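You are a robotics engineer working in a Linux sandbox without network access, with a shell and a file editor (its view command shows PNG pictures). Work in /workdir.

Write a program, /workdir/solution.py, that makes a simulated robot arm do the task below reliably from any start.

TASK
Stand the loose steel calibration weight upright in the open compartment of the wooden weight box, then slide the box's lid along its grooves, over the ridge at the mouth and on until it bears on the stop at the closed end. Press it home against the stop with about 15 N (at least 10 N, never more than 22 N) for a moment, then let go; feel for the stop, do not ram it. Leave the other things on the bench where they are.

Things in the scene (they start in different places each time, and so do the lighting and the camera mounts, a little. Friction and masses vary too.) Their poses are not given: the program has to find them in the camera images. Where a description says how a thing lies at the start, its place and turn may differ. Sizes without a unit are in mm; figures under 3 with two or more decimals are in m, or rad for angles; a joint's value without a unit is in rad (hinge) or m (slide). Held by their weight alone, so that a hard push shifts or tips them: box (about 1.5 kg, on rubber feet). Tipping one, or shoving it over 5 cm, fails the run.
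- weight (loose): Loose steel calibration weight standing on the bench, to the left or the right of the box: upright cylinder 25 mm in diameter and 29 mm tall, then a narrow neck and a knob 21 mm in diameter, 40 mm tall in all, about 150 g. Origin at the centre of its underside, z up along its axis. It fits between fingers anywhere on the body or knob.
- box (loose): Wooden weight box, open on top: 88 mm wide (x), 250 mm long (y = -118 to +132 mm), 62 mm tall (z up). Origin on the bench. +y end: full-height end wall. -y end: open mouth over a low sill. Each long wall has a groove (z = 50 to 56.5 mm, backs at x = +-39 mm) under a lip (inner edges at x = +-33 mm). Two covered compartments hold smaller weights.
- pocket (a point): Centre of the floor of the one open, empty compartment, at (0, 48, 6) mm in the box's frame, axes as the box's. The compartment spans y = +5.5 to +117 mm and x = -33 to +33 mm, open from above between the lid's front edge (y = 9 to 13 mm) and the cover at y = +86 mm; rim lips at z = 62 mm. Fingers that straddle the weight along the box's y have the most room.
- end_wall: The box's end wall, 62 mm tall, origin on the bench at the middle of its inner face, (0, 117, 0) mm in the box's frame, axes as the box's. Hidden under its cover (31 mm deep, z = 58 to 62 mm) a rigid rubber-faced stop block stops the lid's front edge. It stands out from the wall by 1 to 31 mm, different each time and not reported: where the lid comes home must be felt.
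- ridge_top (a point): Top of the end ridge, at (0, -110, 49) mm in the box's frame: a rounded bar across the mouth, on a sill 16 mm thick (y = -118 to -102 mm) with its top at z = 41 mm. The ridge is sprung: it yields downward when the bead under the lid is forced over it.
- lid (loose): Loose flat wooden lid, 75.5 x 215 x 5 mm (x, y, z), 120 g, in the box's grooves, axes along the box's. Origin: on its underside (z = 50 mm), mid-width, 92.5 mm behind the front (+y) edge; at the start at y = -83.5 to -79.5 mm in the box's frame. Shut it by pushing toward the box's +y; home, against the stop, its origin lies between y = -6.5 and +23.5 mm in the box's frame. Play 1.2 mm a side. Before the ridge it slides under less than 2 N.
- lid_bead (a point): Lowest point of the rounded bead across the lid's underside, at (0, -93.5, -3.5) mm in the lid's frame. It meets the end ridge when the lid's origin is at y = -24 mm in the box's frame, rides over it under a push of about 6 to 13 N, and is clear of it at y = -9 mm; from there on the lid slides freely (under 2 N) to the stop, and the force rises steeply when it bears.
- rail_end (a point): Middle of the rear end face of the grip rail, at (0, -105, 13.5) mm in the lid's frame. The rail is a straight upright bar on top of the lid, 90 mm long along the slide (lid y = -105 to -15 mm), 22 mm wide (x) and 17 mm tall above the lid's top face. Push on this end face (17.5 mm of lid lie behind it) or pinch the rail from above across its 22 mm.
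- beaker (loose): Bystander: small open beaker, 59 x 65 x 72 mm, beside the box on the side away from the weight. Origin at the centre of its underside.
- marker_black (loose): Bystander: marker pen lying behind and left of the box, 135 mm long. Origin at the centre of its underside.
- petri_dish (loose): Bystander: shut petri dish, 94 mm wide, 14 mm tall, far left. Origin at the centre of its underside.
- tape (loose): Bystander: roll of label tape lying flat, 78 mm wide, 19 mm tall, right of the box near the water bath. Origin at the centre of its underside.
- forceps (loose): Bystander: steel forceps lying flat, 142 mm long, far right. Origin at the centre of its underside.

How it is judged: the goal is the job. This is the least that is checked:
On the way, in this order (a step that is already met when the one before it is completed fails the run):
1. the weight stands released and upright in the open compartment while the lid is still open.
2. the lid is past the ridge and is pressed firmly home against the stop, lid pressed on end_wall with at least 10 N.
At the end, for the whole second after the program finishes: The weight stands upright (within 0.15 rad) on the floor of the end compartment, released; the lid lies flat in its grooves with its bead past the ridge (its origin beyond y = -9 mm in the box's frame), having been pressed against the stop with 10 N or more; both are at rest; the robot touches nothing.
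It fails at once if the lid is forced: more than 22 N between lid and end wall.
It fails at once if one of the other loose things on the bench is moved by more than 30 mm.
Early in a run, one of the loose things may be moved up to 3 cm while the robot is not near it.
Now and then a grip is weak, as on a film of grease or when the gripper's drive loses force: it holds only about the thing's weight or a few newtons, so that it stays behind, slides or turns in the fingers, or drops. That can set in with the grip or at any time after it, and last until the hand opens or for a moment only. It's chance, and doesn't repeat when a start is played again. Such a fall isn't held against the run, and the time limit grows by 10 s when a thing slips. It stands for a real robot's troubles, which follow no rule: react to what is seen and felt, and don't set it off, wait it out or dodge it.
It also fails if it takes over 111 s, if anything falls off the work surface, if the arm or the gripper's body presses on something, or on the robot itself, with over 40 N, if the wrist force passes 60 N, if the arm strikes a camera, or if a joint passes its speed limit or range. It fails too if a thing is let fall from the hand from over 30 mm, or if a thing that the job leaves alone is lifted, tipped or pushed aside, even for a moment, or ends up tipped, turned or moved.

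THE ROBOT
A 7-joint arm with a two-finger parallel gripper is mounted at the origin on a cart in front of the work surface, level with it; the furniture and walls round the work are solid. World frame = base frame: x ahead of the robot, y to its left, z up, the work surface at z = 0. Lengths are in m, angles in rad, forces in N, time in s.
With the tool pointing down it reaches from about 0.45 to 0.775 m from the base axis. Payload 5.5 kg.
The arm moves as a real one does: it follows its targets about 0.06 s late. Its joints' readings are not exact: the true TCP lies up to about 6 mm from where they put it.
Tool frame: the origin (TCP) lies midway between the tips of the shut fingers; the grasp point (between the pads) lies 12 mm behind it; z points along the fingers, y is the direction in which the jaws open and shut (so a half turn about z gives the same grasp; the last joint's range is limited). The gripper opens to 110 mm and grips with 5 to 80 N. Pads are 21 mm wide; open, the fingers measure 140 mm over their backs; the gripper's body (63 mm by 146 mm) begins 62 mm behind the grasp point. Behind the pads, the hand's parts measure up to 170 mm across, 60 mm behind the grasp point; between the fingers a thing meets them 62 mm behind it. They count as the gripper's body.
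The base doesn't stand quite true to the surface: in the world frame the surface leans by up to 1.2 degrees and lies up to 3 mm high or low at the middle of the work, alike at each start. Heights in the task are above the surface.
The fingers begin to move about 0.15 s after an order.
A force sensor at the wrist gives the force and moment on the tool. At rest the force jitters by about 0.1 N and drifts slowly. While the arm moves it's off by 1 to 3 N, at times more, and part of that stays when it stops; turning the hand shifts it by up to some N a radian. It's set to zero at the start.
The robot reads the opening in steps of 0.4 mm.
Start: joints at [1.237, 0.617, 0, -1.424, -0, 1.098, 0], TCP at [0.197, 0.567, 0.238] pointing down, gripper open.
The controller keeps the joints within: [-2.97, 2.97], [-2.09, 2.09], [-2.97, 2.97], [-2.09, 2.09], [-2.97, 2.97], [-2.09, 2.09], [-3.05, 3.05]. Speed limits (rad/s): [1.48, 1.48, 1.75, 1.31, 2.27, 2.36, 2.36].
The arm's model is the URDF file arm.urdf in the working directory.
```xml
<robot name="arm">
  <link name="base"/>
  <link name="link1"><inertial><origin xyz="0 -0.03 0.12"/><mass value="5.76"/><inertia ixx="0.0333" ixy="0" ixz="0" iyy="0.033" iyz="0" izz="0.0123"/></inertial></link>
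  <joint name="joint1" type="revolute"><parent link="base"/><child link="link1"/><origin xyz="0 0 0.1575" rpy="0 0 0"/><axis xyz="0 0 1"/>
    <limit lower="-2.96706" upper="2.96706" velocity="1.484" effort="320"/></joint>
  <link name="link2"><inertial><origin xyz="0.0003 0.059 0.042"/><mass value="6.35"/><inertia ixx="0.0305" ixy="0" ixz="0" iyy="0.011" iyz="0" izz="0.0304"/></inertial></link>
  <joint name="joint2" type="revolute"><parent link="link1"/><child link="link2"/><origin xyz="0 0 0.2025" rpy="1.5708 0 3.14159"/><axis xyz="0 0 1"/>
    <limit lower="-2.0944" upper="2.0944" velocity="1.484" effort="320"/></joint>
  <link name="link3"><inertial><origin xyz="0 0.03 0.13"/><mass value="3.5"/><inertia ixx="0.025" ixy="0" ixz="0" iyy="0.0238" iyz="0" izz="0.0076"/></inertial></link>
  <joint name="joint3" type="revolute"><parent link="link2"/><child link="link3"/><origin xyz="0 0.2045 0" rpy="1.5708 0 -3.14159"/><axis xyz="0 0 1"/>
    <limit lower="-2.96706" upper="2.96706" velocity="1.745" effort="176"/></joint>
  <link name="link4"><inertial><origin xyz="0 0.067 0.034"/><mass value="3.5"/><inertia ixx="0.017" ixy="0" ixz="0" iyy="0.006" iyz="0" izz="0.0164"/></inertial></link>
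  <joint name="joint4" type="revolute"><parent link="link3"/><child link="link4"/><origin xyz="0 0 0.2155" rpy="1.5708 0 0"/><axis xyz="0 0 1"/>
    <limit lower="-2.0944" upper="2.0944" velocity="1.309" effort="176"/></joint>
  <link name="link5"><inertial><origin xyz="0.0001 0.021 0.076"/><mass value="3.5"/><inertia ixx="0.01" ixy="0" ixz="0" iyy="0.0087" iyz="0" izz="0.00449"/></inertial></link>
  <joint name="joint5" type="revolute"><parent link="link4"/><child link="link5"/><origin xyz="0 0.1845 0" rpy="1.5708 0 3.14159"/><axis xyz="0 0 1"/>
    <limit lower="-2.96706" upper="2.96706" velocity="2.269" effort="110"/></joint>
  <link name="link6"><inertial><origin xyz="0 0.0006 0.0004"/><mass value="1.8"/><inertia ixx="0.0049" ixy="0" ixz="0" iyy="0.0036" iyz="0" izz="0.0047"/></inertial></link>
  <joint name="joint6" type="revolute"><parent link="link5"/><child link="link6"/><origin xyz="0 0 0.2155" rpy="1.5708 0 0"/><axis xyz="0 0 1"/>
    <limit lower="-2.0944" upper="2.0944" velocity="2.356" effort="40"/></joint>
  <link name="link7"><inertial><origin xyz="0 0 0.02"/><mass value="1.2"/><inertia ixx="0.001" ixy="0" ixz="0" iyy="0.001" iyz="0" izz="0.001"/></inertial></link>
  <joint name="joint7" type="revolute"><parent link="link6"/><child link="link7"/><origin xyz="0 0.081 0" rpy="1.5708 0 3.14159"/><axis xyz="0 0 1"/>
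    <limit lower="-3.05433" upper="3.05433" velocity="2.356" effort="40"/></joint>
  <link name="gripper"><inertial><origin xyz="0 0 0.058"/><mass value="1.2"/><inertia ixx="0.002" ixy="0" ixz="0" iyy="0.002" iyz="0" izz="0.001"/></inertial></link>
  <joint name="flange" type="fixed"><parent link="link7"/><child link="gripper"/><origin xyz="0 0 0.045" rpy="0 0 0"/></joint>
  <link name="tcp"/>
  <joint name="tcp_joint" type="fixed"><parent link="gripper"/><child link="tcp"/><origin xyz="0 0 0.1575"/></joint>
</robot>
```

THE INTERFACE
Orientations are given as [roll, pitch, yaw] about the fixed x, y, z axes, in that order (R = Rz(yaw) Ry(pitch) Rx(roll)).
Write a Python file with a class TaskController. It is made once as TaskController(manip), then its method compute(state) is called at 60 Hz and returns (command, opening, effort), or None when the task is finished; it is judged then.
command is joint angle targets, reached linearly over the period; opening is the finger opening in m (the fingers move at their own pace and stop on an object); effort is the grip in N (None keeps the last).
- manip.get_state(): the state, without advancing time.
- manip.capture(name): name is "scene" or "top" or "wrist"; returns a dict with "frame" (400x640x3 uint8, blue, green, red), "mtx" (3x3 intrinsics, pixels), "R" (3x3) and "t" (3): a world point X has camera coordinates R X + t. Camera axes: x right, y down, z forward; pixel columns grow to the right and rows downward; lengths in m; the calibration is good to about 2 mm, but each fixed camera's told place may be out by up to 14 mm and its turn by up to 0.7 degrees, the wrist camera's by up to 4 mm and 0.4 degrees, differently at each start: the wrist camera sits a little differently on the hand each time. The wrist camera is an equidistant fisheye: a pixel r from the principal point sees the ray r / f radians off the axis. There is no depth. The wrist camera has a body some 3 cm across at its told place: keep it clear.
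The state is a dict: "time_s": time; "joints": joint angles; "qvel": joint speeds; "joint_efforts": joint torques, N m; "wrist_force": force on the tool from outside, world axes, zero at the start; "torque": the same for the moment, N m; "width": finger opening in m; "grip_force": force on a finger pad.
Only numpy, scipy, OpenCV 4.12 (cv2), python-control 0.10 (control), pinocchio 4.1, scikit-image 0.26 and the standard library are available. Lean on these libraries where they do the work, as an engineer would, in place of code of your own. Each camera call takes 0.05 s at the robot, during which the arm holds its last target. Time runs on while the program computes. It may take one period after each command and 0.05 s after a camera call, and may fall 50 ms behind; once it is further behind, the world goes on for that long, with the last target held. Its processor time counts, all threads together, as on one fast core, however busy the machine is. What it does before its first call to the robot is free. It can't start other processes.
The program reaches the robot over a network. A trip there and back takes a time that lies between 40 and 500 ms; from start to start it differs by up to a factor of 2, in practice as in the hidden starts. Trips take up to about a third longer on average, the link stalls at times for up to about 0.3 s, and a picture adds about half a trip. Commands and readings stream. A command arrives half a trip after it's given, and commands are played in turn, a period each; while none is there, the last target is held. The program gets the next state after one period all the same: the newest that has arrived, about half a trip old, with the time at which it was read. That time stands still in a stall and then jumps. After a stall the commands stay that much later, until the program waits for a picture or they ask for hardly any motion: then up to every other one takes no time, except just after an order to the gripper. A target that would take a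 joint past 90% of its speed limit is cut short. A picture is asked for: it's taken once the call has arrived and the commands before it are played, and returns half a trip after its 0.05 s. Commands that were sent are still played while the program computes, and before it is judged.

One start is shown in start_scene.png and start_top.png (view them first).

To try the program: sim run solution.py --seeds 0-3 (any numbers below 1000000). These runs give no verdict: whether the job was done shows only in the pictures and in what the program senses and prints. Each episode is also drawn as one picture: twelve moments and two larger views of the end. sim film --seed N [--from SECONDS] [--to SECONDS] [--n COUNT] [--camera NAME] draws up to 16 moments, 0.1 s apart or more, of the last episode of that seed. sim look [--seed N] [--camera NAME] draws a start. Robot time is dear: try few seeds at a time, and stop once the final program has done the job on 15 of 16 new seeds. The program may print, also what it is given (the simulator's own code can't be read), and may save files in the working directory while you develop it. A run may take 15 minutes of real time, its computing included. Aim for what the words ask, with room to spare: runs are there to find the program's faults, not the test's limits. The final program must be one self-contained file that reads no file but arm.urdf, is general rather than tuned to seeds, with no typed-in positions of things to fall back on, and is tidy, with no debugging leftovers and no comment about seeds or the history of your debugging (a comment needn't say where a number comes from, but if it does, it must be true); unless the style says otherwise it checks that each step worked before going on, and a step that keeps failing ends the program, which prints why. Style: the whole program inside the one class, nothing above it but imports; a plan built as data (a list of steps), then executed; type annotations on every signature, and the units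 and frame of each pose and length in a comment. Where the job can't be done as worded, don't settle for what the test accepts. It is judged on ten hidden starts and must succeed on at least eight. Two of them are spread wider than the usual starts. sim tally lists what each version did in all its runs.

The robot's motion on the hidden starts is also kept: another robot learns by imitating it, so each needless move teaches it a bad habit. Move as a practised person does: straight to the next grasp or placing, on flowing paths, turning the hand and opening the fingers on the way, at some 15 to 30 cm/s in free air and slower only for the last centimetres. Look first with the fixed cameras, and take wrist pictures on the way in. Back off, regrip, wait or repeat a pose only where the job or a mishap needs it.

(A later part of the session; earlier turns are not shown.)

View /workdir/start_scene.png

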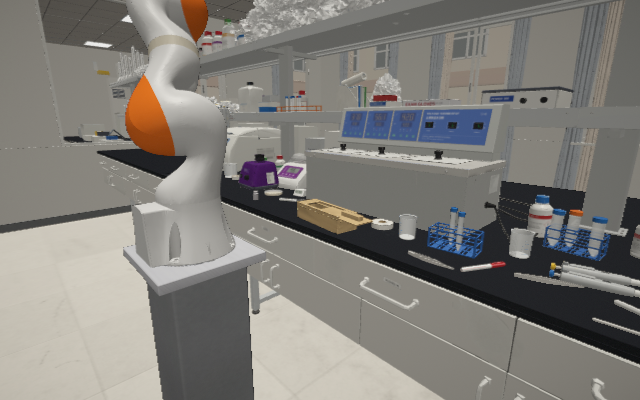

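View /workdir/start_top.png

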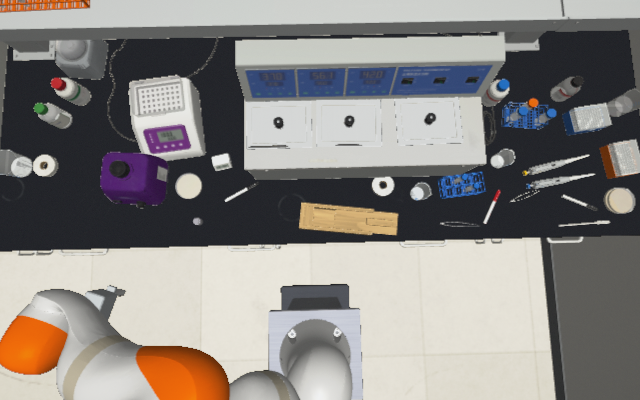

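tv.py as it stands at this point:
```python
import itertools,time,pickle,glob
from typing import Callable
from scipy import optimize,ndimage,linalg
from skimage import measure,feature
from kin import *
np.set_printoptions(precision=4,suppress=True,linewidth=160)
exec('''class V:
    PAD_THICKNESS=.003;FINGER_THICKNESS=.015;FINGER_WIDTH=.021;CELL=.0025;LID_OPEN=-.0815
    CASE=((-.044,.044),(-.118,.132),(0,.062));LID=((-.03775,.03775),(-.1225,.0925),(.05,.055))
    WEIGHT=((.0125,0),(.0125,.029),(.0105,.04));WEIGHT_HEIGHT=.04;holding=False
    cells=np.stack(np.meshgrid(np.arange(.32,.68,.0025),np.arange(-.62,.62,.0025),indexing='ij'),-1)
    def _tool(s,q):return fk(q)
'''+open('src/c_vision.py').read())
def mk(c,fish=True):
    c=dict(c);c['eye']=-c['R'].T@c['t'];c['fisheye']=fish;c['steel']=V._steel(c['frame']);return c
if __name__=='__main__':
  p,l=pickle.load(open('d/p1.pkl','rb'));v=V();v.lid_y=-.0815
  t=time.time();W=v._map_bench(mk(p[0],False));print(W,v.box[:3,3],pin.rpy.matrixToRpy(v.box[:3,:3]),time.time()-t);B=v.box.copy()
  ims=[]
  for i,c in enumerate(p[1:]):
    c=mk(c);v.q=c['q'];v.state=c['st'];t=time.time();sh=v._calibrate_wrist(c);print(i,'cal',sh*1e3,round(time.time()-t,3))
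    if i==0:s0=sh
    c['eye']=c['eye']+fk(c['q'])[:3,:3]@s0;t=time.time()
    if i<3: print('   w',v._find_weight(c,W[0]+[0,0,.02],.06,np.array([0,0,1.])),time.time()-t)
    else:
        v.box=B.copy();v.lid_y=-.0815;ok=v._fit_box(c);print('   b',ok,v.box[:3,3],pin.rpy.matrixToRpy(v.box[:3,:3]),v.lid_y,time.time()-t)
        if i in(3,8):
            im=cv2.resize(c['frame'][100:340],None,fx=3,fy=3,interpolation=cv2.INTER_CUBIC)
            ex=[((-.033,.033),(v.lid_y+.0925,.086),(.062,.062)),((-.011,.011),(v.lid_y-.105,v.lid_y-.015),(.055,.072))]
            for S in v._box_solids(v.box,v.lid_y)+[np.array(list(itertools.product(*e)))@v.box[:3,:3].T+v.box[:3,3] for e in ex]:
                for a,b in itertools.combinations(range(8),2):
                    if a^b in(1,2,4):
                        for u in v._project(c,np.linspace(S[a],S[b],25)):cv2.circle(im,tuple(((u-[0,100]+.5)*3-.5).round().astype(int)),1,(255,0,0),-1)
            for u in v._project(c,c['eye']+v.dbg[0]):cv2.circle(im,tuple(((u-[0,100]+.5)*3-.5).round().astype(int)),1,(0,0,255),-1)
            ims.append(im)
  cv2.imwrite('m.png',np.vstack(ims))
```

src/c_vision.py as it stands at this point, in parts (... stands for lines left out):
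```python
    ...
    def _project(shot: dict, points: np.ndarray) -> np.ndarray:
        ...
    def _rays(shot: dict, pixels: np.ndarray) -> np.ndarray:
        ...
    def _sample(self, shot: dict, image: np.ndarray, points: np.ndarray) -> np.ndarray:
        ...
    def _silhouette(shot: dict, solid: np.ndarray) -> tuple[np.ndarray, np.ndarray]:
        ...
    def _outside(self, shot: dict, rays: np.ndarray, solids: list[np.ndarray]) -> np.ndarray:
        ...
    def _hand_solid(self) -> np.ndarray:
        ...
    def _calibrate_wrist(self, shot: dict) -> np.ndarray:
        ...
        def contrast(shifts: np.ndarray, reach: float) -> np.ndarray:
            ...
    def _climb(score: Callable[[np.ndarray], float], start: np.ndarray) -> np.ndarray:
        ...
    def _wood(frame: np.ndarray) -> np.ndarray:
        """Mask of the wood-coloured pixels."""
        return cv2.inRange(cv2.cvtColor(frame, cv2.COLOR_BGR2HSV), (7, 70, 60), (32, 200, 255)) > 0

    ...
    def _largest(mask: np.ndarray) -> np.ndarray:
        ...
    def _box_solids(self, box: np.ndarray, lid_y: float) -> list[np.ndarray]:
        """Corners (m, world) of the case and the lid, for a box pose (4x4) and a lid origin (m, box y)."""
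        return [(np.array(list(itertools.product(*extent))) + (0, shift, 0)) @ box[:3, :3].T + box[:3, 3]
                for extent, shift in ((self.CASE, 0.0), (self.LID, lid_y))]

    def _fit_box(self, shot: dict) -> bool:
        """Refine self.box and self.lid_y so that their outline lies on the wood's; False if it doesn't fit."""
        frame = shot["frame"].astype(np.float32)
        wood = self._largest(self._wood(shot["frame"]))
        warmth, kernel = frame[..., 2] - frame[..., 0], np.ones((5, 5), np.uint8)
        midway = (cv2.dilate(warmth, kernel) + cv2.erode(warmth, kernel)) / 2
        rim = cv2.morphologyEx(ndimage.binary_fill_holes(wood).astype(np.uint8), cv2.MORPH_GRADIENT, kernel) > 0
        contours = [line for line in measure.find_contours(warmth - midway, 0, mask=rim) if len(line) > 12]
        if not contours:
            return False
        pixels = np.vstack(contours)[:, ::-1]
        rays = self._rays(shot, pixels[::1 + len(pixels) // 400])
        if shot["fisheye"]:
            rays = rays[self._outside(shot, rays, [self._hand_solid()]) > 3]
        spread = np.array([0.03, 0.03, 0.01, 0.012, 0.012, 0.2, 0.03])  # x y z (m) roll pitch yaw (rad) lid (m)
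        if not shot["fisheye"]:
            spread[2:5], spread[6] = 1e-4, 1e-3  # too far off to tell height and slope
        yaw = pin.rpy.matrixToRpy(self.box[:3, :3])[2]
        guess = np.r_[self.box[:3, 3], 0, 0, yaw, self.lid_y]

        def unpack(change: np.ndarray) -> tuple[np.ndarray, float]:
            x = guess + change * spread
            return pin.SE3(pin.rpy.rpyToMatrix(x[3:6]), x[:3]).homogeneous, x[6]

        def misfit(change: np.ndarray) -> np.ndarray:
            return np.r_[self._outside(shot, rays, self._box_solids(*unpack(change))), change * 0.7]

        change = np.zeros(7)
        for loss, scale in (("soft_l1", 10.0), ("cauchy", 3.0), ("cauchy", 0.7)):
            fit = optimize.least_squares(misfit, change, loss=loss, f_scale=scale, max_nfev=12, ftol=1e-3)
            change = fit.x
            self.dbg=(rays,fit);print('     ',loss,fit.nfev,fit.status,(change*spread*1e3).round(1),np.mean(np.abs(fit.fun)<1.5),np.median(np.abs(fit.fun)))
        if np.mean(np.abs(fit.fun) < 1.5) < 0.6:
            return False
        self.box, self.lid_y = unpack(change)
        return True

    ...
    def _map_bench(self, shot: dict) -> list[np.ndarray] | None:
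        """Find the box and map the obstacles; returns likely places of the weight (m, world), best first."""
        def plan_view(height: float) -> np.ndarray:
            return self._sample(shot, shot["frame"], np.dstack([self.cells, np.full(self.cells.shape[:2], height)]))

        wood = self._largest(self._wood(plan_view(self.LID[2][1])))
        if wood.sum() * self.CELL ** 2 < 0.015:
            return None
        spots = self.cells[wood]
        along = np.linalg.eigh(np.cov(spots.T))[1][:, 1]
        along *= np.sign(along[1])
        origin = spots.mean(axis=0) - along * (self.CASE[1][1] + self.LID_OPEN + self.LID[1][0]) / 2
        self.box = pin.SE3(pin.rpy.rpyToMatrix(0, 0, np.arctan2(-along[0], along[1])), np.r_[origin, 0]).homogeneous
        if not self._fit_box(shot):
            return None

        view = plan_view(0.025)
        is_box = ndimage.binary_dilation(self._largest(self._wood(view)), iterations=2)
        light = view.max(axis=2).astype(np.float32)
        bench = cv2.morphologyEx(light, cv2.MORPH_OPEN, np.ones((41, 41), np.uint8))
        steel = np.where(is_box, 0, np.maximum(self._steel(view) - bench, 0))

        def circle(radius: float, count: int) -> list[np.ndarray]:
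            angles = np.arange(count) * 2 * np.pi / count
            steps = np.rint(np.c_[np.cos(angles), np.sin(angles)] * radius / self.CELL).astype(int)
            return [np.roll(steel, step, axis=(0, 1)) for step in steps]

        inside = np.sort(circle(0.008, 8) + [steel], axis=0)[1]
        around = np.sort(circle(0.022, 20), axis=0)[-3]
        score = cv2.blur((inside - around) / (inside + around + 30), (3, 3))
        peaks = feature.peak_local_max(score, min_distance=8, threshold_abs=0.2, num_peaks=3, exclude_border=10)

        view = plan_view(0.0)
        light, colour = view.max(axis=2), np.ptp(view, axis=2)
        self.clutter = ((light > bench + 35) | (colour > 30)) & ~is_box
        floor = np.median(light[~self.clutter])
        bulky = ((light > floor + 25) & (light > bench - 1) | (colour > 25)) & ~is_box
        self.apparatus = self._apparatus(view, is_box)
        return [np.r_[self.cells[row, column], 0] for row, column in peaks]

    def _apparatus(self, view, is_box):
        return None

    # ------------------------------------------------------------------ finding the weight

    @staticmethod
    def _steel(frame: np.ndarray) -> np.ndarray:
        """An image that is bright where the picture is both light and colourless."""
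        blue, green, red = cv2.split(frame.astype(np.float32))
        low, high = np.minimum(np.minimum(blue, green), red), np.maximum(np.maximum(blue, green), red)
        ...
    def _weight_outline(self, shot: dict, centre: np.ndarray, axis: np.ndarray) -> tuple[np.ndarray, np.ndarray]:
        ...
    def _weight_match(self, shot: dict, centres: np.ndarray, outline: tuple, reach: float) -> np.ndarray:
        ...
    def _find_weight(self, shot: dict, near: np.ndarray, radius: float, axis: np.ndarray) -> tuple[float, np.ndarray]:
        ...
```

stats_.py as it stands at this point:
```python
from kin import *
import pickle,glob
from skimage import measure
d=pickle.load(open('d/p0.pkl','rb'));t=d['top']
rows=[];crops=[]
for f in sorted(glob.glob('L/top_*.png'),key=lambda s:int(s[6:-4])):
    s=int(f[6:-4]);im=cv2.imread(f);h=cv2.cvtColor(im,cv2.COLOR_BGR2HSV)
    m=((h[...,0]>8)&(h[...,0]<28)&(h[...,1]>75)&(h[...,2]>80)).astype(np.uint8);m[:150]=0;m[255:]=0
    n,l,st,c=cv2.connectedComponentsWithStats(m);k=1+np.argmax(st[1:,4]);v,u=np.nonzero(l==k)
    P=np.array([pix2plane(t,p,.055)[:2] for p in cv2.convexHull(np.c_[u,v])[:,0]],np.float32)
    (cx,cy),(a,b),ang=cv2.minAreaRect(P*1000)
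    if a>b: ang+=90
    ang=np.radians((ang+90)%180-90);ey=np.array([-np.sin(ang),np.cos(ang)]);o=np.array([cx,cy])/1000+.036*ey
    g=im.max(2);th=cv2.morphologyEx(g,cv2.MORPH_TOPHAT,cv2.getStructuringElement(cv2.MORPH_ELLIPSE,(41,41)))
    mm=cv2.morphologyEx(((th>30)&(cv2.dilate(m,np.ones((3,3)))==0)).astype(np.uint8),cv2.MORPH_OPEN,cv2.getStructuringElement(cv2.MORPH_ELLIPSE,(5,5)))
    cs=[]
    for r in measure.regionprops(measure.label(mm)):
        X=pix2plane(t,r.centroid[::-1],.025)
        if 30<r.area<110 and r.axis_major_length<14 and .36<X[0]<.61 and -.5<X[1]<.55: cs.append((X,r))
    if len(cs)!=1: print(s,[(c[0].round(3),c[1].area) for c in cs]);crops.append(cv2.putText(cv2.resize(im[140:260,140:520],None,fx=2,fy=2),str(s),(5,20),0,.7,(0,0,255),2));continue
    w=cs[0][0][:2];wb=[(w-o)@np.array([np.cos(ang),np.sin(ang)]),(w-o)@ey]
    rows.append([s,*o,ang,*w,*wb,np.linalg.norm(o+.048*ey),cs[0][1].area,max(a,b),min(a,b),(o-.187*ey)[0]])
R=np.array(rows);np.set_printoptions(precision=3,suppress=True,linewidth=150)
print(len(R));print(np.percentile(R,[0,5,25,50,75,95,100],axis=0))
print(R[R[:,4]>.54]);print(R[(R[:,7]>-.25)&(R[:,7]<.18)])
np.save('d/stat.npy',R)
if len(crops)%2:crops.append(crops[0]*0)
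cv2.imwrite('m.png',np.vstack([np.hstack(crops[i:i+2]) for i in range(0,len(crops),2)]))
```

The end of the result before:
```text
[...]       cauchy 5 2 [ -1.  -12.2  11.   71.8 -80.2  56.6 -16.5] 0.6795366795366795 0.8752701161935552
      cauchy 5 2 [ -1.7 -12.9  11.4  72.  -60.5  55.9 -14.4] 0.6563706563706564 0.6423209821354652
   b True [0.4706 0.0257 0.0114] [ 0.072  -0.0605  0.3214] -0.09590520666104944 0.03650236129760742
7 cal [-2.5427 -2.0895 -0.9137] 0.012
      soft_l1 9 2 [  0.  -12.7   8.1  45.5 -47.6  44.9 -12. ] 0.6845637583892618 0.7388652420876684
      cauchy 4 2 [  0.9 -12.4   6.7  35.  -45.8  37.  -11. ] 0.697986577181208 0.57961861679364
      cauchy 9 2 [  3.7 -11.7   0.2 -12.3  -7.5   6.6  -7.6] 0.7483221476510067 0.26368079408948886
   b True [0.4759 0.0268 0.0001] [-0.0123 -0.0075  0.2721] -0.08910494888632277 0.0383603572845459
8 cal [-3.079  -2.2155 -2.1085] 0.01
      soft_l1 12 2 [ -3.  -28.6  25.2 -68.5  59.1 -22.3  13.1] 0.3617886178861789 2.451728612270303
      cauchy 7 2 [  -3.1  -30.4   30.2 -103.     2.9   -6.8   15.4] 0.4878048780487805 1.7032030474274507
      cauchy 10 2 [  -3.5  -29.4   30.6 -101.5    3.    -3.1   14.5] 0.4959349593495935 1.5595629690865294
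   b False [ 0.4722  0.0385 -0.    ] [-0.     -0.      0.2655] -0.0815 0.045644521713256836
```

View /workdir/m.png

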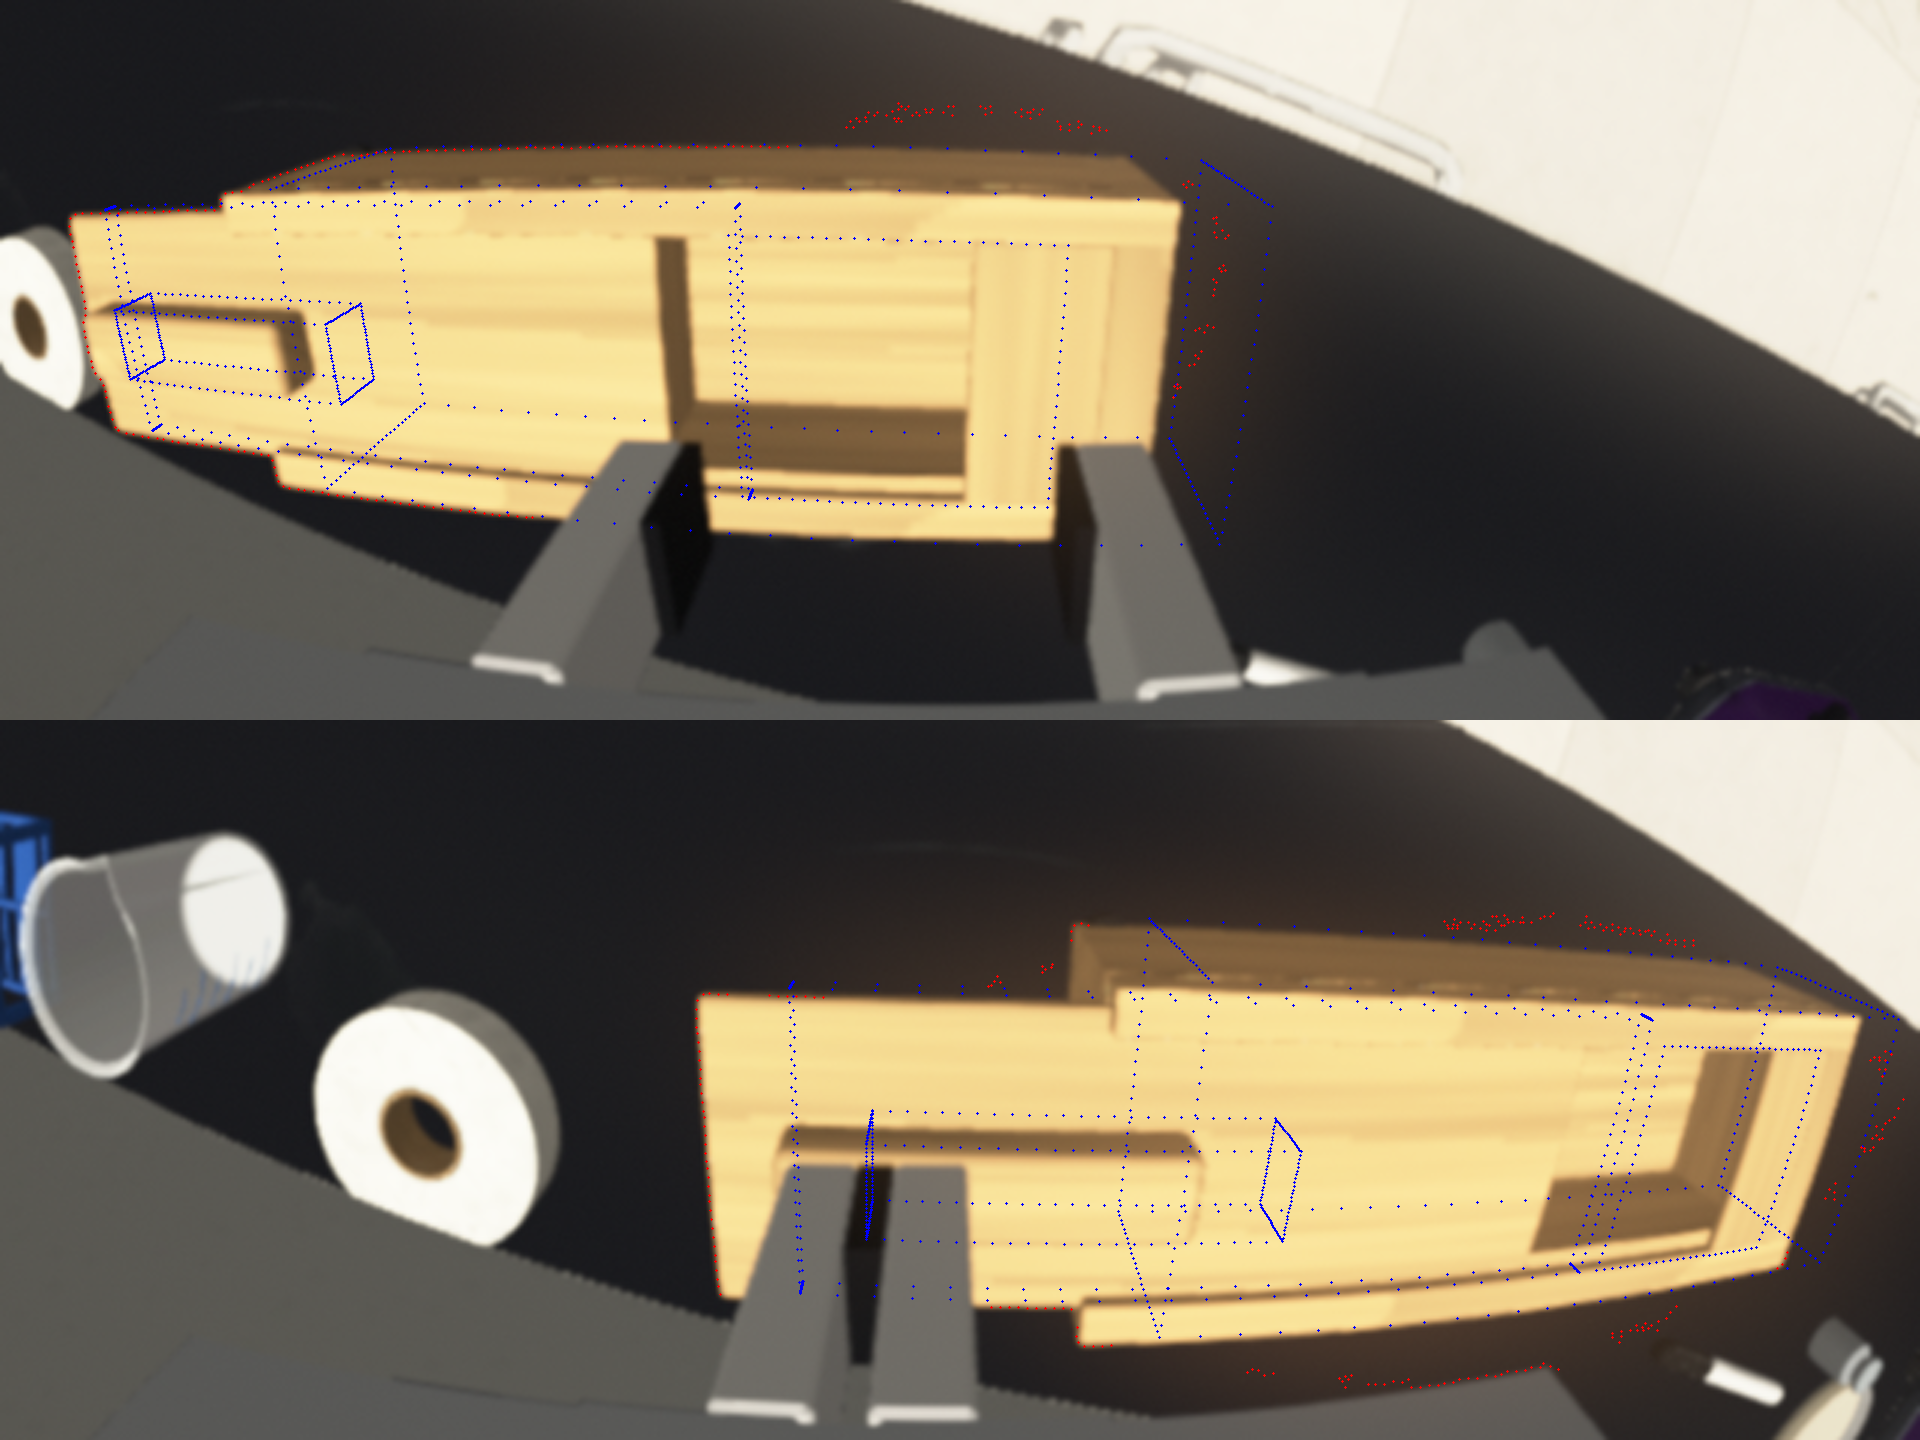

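```bash
cd /workdir; python - <<'E'
s=open('src/c_vision.py').read()
s=s.replace('''        return cv2.inRange(cv2.cvtColor(frame, cv2.COLOR_BGR2HSV), (7, 70, 60), (32, 200, 255)) > 0
''','''        tan = cv2.inRange(cv2.cvtColor(frame, cv2.COLOR_BGR2HSV), (7, 65, 50), (32, 200, 255)) > 0
        warmth = cv2.subtract(frame[..., 2], frame[..., 0])
        return tan & (warmth > max(25, 0.4 * np.percentile(warmth[tan], 90))) if tan.any() else tan
''')
s=s.replace('''        midway = (cv2.dilate(warmth, kernel) + cv2.erode(warmth, kernel)) / 2
''','''        high, low = cv2.dilate(warmth, kernel), cv2.erode(warmth, kernel)
''').replace('''        contours = [line for line in measure.find_contours(warmth - midway, 0, mask=rim) if len(line) > 12]
''','''        contours = measure.find_contours(warmth - (high + low) / 2, 0, mask=rim & (high - low > 15))
        contours = [line for line in contours if len(line) > 12]
''').replace("((self.CASE, 0.0), (self.LID, lid_y))","((self.CASE, 0.0), (self.LID, lid_y), (self.RAIL, lid_y))").replace("of the case and the lid,","of case, lid and rail,")
open('src/c_vision.py','w').write(s)
s=open('tv.py').read()
s=s.replace("holding=False","holding=False;RAIL=((-.011,.011),(-.105,-.015),(.055,.072))")
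open('tv.py','w').write(s)
E
python tv.py
```

View /workdir/m.png

```text
      soft_l1 4 2 [ 2.6 -5.2 -0.   0.  -0.  -4.5  0.4] 1.0 0.21648186823354218
      cauchy 2 2 [ 2.6 -5.2 -0.   0.  -0.  -4.6  0.4] 1.0 0.2152023911822988
      cauchy 3 2 [ 2.6 -5.2 -0.  -0.  -0.  -5.1  0.4] 1.0 0.20151731206798904
[array([0.505 , 0.3875, 0.    ]), array([ 0.5475, -0.54  ,  0.    ])] [ 0.4722  0.0385 -0.    ] [-0.     -0.      0.2655] 0.08488273620605469
0 cal [-1.8383 -2.1177 -0.0057] 0.012
   w (np.float32(0.80970305), array([0.5403, 0.3582, 0.011 ])) 0.020511627197265625
1 cal [-1.8352 -1.8496  0.2175] 0.011
   w (np.float32(0.8095578), array([0.5401, 0.3583, 0.0115])) 0.020026683807373047
2 cal [-1.7307 -1.9303  0.16  ] 0.012
   w (np.float32(0.81959915), array([0.5403, 0.3584, 0.0111])) 0.020104408264160156
3 cal [-1.797  -2.0758  1.208 ] 0.012
      soft_l1 7 2 [  6.7 -20.7  -1.8 -20.3  11.5   1.    1.7] 0.9961240310077519 0.14318141209186672
      cauchy 3 2 [  6.7 -20.7  -1.9 -20.5  11.    1.1   1.7] 0.9961240310077519 0.14037272640323556
      cauchy 3 2 [  6.7 -20.7  -1.8 -20.2   9.6   1.6   1.5] 0.9961240310077519 0.12755358168500325
   b True [ 0.4789  0.0179 -0.0018] [-0.0202  0.0096  0.2671] -0.08000114585542635 0.034067630767822266
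4 cal [-1.8612 -1.6957  0.6283] 0.017
      soft_l1 9 2 [  6.8 -20.7  -2.3 -23.6  11.6   0.1   1.7] 0.9917355371900827 0.1272436357658271
      cauchy 3 2 [  6.8 -20.7  -2.4 -24.4  10.7   0.2   1.8] 0.9917355371900827 0.12363238947646922
      cauchy 3 2 [  6.8 -20.6  -2.6 -26.9   8.2   0.3   1.8] 0.9834710743801653 0.10838764264448653
   b True [ 0.4791  0.0179 -0.0026] [-0.0269  0.0082  0.2658] -0.0796683266717366 0.03676199913024902
5 cal [-2.4738 -2.0253 -0.4194] 0.013
      soft_l1 7 2 [  6.7 -20.6  -1.7 -18.4  10.    1.8   1.5] 0.9964285714285714 0.14955675696565024
      cauchy 2 2 [  6.7 -20.6  -1.7 -18.4   9.7   1.9   1.5] 0.9964285714285714 0.14543576505039385
      cauchy 3 2 [  6.7 -20.6  -1.6 -17.8   9.    2.2   1.2] 0.9928571428571429 0.13235777114946304
   b True [ 0.4789  0.0179 -0.0016] [-0.0178  0.009   0.2677] -0.08029522604432805 0.03237152099609375
6 cal [-2.307  -2.0335 -0.2181] 0.012
      soft_l1 7 2 [  6.7 -20.6  -1.6 -17.5  10.    2.    1.5] 0.9965986394557823 0.12907663762466978
      cauchy 2 2 [  6.7 -20.6  -1.6 -17.4   9.8   2.1   1.4] 0.9965986394557823 0.12772459541163755
      cauchy 3 2 [  6.7 -20.6  -1.5 -16.9   8.9   2.4   1.1] 0.9931972789115646 0.11432608914839174
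   b True [ 0.4789  0.0179 -0.0015] [-0.0169  0.0089  0.2679] -0.08035812679981644 0.0328984260559082
7 cal [-2.5427 -2.0895 -0.9137] 0.012
      soft_l1 8 2 [  6.7 -20.6  -1.6 -17.2   9.6   2.    1.3] 1.0 0.13565000775480446
      cauchy 2 2 [  6.7 -20.6  -1.6 -17.2   9.5   2.    1.2] 1.0 0.13504408769587622
      cauchy 3 2 [  6.7 -20.6  -1.5 -17.    8.9   2.3   1.1] 0.9968454258675079 0.12597814304253316
   b True [ 0.4789  0.0179 -0.0016] [-0.017   0.0089  0.2678] -0.08041436367112063 0.0326993465423584
8 cal [-3.079  -2.2155 -2.1085] 0.012
      soft_l1 9 2 [  7.1 -19.   -2.1 -16.    9.9   2.4  -0.5] 1.0 0.13350306776823484
      cauchy 2 2 [  7.1 -19.   -2.1 -15.9   9.9   2.5  -0.5] 1.0 0.13384033549428984
      cauchy 3 2 [  7.1 -19.1  -2.  -15.8  10.2   2.5  -0.4] 1.0 0.12099047119101304
   b True [ 0.4793  0.0194 -0.002 ] [-0.0158  0.0102  0.268 ] -0.08189915461784716 0.035247802734375
```

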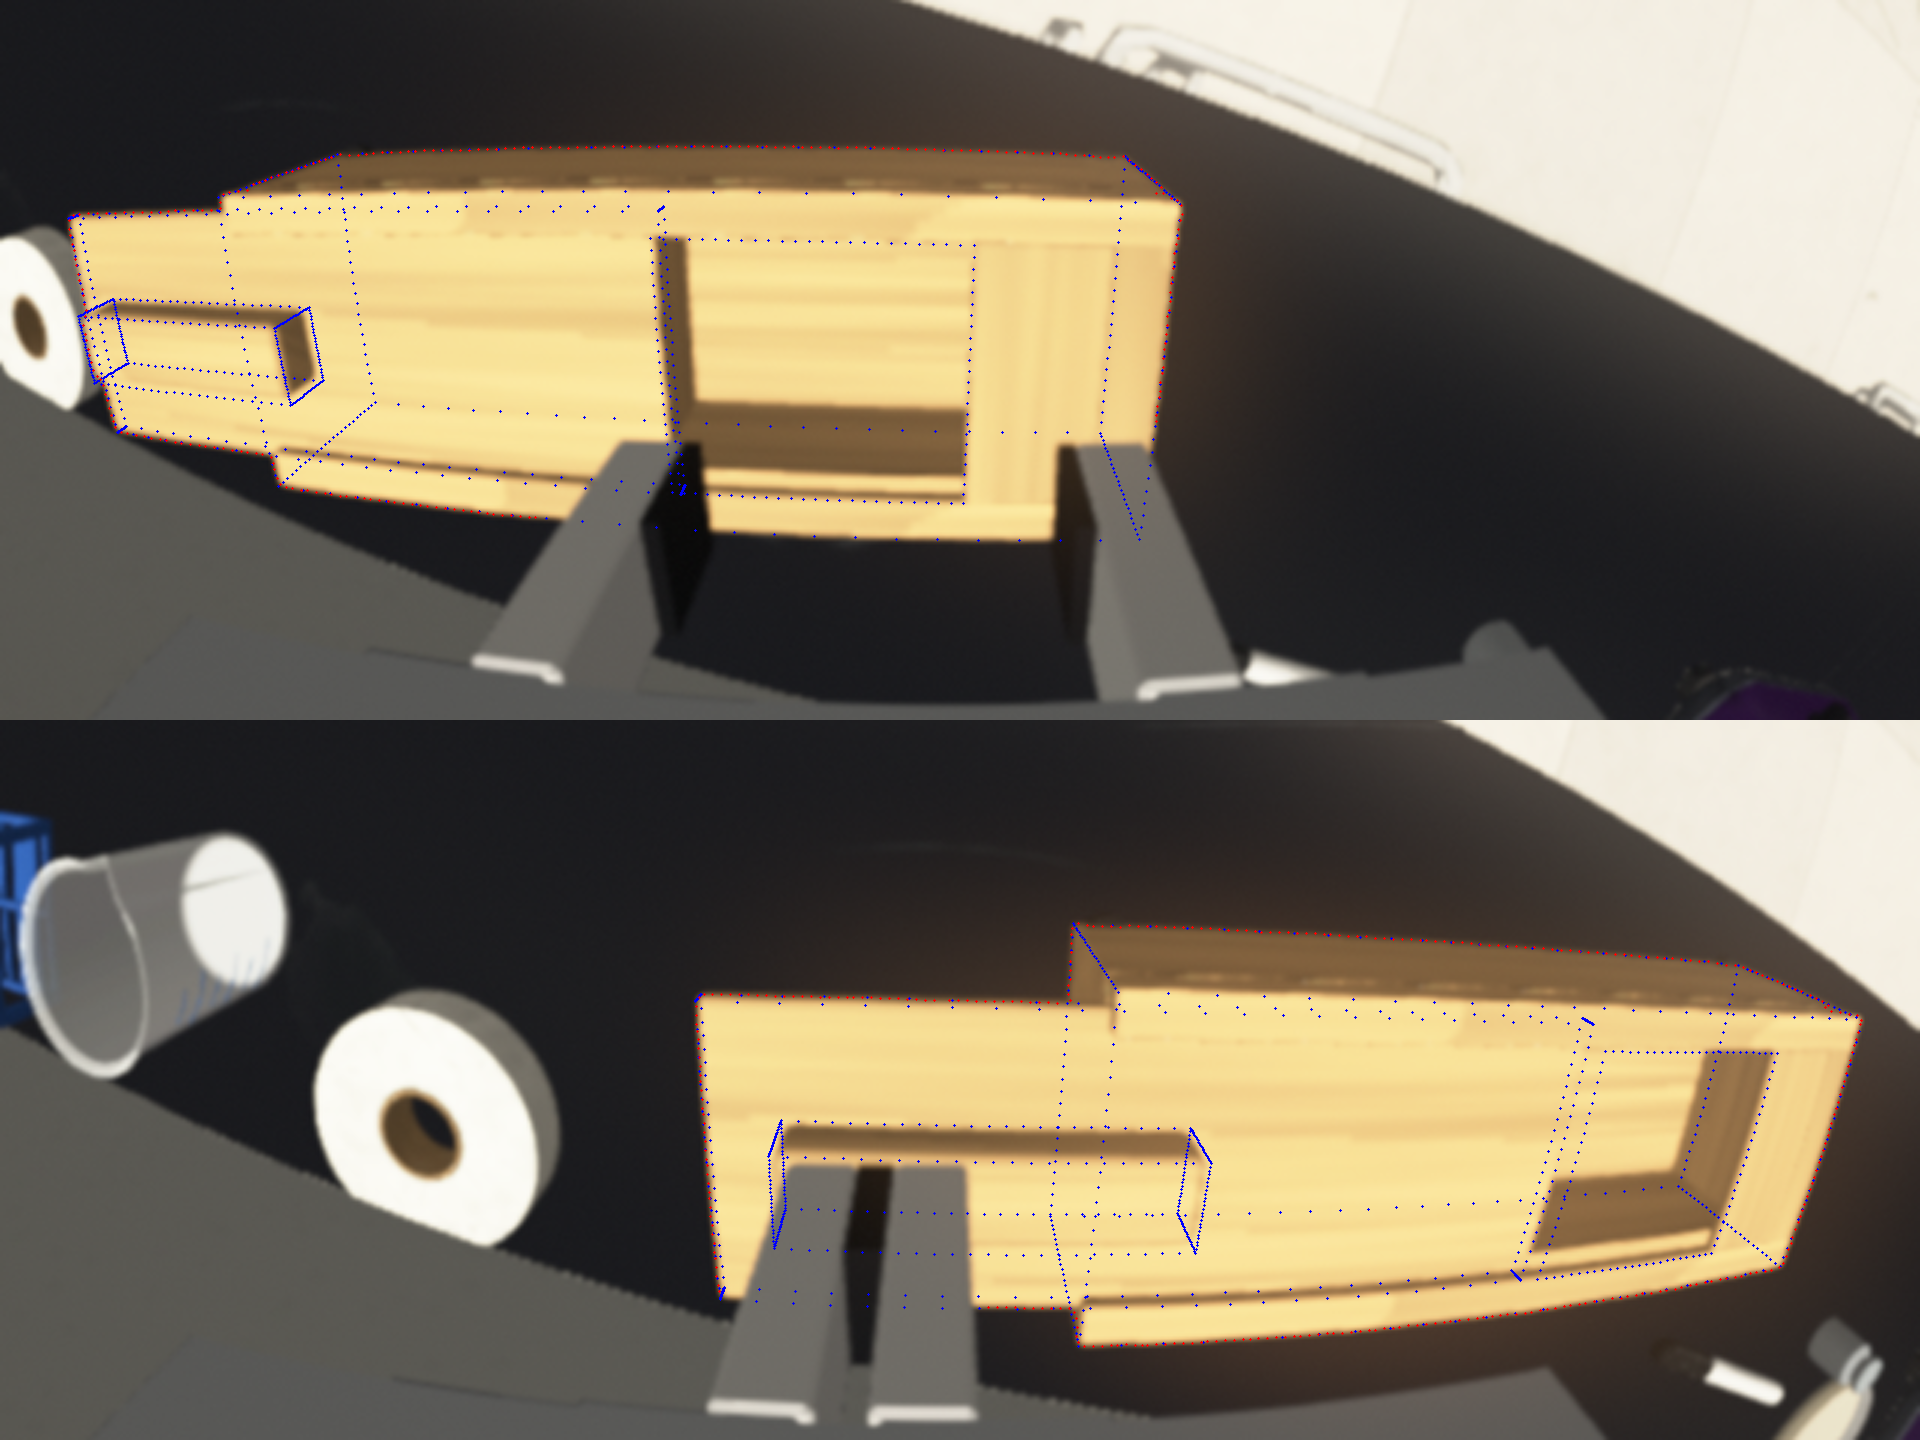

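```bash
cd /workdir; python - <<'E'
s=open('src/c_vision.py').read()
import re
s=re.sub(r"            self.dbg=.*\n","",s)
a=s.index("        view = plan_view(0.0)\n");b=s.index("    # ------------------------------------------------------------------ finding the weight")
s=s[:a]+'''        view = cv2.GaussianBlur(plan_view(0.0), (3, 3), 0)
        is_box = ndimage.binary_dilation(self._largest(self._wood(view)), iterations=4)
        smooth = cv2.morphologyEx(view, cv2.MORPH_GRADIENT, np.ones((3, 3), np.uint8)).max(axis=2) < 10
        plain = smooth & (view.max(axis=2) < 130) & (np.ptp(view, axis=2) < 25)
        clutter = ~self._largest(morphology.binary_opening(plain, np.ones((3, 3)))) & ~is_box
        self.things = ndimage.binary_erosion(clutter, iterations=2) & (view.max(axis=2) > 45)
        # Small things on this bench are white or thin; the tall apparatus is broad, and dark or coloured.
        self.apparatus = ndimage.binary_opening(clutter & (view.min(axis=2) < 110), np.ones((11, 11)))
        return [np.r_[self.cells[row, column], 0] for row, column in peaks]

'''+s[b:]
s=s.replace("morphology.binary_opening","ndimage.binary_opening")
open('src/c_vision.py','w').write(s)
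E
cat > tt.py <<'E'
from tv import *
d=pickle.load(open('d/p0.pkl','rb'));R=np.load('d/stat.npy');ref={int(r[0]):r[4:6] for r in R};ims=[];xs=[]
for f in sorted(glob.glob('L/top_*.png'),key=lambda s:int(s[6:-4])):
    s=int(f[6:-4]);c=dict(d['top']);c['frame']=cv2.imread(f);c=mk(c,False);v=V();v.lid_y=-.0815
    W=v._map_bench(c)
    if W is None:print(s,'nobox');continue
    if s not in ref or not W or np.linalg.norm(W[0][:2]-ref[s])>.01:print(s,[w[:2] for w in W])
    a=v.apparatus[60:,100:300];x=.32+.0025*(60+a.argmax(0));xs.append([s,*np.percentile(x,[5,50,95])])
    if s in(1,7,17,20,24,112,121,136,176,177,6,187):
        im=v._sample(c,c['frame'],np.dstack([v.cells,np.zeros(v.cells.shape[:2])]));im[v.things,1]=200;im[v.apparatus,2]=255
        im=cv2.resize(im[::-1,::-1],None,fx=1.6,fy=1.6);ims.append(cv2.putText(im,str(s),(5,20),0,.7,(255,0,0),2))
xs=np.array(xs);print(np.percentile(xs,[0,5,50,95,100],axis=0));print(xs[(xs[:,1]<.57)|(xs[:,3]>.64)])
cv2.imwrite('m.png',np.vstack([np.hstack(ims[i:i+2]) for i in range(0,12,2)]))
E
python tt.py
```

View /workdir/m.png

```text
7 [array([0.46  , 0.4275]), array([0.5925, 0.38  ])]
17 []
20 [array([0.4525, 0.2875])]
23 [array([0.5075, 0.2525]), array([ 0.5125, -0.5175]), array([ 0.545 , -0.4825])]
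33 [array([0.475, 0.355]), array([ 0.5325, -0.5225])]
112 [array([ 0.5125, -0.565 ]), array([ 0.5425, -0.525 ])]
119 [array([ 0.46 , -0.415])]
136 [array([ 0.505, -0.295])]
151 nobox
158 nobox
159 [array([ 0.4075, -0.28  ])]
160 [array([ 0.435, -0.4  ])]
163 [array([ 0.55  , -0.5175]), array([0.5275, 0.2575])]
165 nobox
168 [array([ 0.4175, -0.44  ])]
174 [array([ 0.37 , -0.465])]
176 [array([0.505, 0.245]), array([0.565 , 0.2675])]
177 [array([0.4375, 0.1875]), array([ 0.5175, -0.53  ]), array([ 0.55 , -0.495])]
181 [array([0.515, 0.29 ]), array([0.5675, 0.325 ]), array([ 0.5   , -0.5475])]
187 [array([ 0.3725, -0.405 ]), array([0.58, 0.28]), array([ 0.5125, -0.5475])]
188 [array([ 0.41  , -0.4575]), array([ 0.5725, -0.51  ])]
192 [array([ 0.405 , -0.3175]), array([ 0.515 , -0.5625]), array([ 0.5475, -0.525 ])]
197 nobox
[[  0.       0.47     0.47     0.47  ]
 [  7.6      0.5075   0.5525   0.555 ]
 [139.       0.5699   0.575    0.5825]
 [211.4      0.5875   0.5925   0.5985]
 [219.       0.595    0.5975   0.605 ]]
[[  0.       0.5575   0.5625   0.57  ]
 [  4.       0.555    0.5575   0.5625]
 [  9.       0.5675   0.5775   0.585 ]
 [ 11.       0.5475   0.555    0.5575]
 [ 12.       0.5575   0.57     0.58  ]
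 [ 14.       0.56     0.5625   0.5725]
 [ 21.       0.545    0.5575   0.5625]
 [ 22.       0.5475   0.555    0.5625]
 [ 29.       0.555    0.56     0.565 ]
 [ 32.       0.5675   0.57     0.5775]
 [ 33.       0.55     0.5525   0.56  ]
 [ 35.       0.565    0.575    0.5775]
 [ 36.       0.5575   0.5625   0.5675]
 [100.       0.5625   0.57     0.5775]
 [101.       0.5525   0.5625   0.57  ]
 [103.       0.555    0.56     0.565 ]
 [106.       0.47     0.47     0.47  ]
 [107.       0.5675   0.57     0.5775]
 [108.       0.5675   0.575    0.5875]
 [109.       0.5475   0.5575   0.5625]
 [110.       0.5475   0.555    0.565 ]
 [111.       0.565    0.5675   0.58  ]
 [112.       0.5575   0.5625   0.5675]
 [115.       0.555    0.565    0.57  ]
 [116.       0.5525   0.56     0.57  ]
 [117.       0.5699   0.58     0.59  ]
 [118.       0.555    0.5625   0.57  ]
 [121.       0.565    0.57     0.5751]
 [124.       0.5525   0.555    0.555 ]
 [129.       0.5475   0.56     0.57  ]
 [132.       0.5675   0.58     0.59  ]
 [133.       0.565    0.5675   0.5775]
 [134.       0.47     0.56     0.57  ]
 [136.       0.565    0.5775   0.5875]
 [138.       0.555    0.565    0.5676]
 [139.       0.54     0.5525   0.5625]
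 [140.       0.565    0.5775   0.585 ]
 [141.       0.5475   0.555    0.5575]
 [142.       0.555    0.5625   0.565 ]
 [147.       0.5625   0.565    0.5725]
 [149.       0.555    0.565    0.5725]
 [150.       0.565    0.57     0.575 ]
 [152.       0.565    0.575    0.585 ]
 [153.       0.5625   0.57     0.5725]
 [154.       0.47     0.47     0.47  ]
 [155.       0.565    0.5737   0.5825]
 [156.       0.5575   0.5625   0.57  ]
 [157.       0.56     0.57     0.5725]
 [159.       0.5625   0.565    0.5726]
 [160.       0.54     0.5525   0.555 ]
 [161.       0.565    0.5675   0.5775]
 [162.       0.555    0.5675   0.5725]
 [163.       0.5575   0.5613   0.57  ]
 [164.       0.47     0.47     0.47  ]
 [167.       0.545    0.555    0.5625]
 [168.       0.565    0.58     0.5875]
 [173.       0.5525   0.5575   0.5675]
 [174.       0.55     0.555    0.555 ]
 [175.       0.5525   0.5575   0.5625]
 [178.       0.47     0.5825   0.5925]
 [181.       0.5599   0.565    0.5775]
 [182.       0.565    0.5675   0.5725]
 [184.       0.47     0.47     0.47  ]
 [190.       0.555    0.5625   0.5725]
 [192.       0.5575   0.56     0.57  ]
 [194.       0.555    0.56     0.5676]
 [196.       0.5625   0.565    0.5725]
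 [200.       0.545    0.55     0.5625]
 [201.       0.5325   0.55     0.56  ]
 [204.       0.5675   0.5725   0.58  ]
 [205.       0.47     0.47     0.47  ]
 [206.       0.5475   0.56     0.5625]
 [207.       0.56     0.5625   0.57  ]
 [209.       0.5425   0.5525   0.555 ]
 [210.       0.47     0.585    0.5875]
 [211.       0.5625   0.5675   0.5725]
 [214.       0.56     0.5625   0.565 ]]
```

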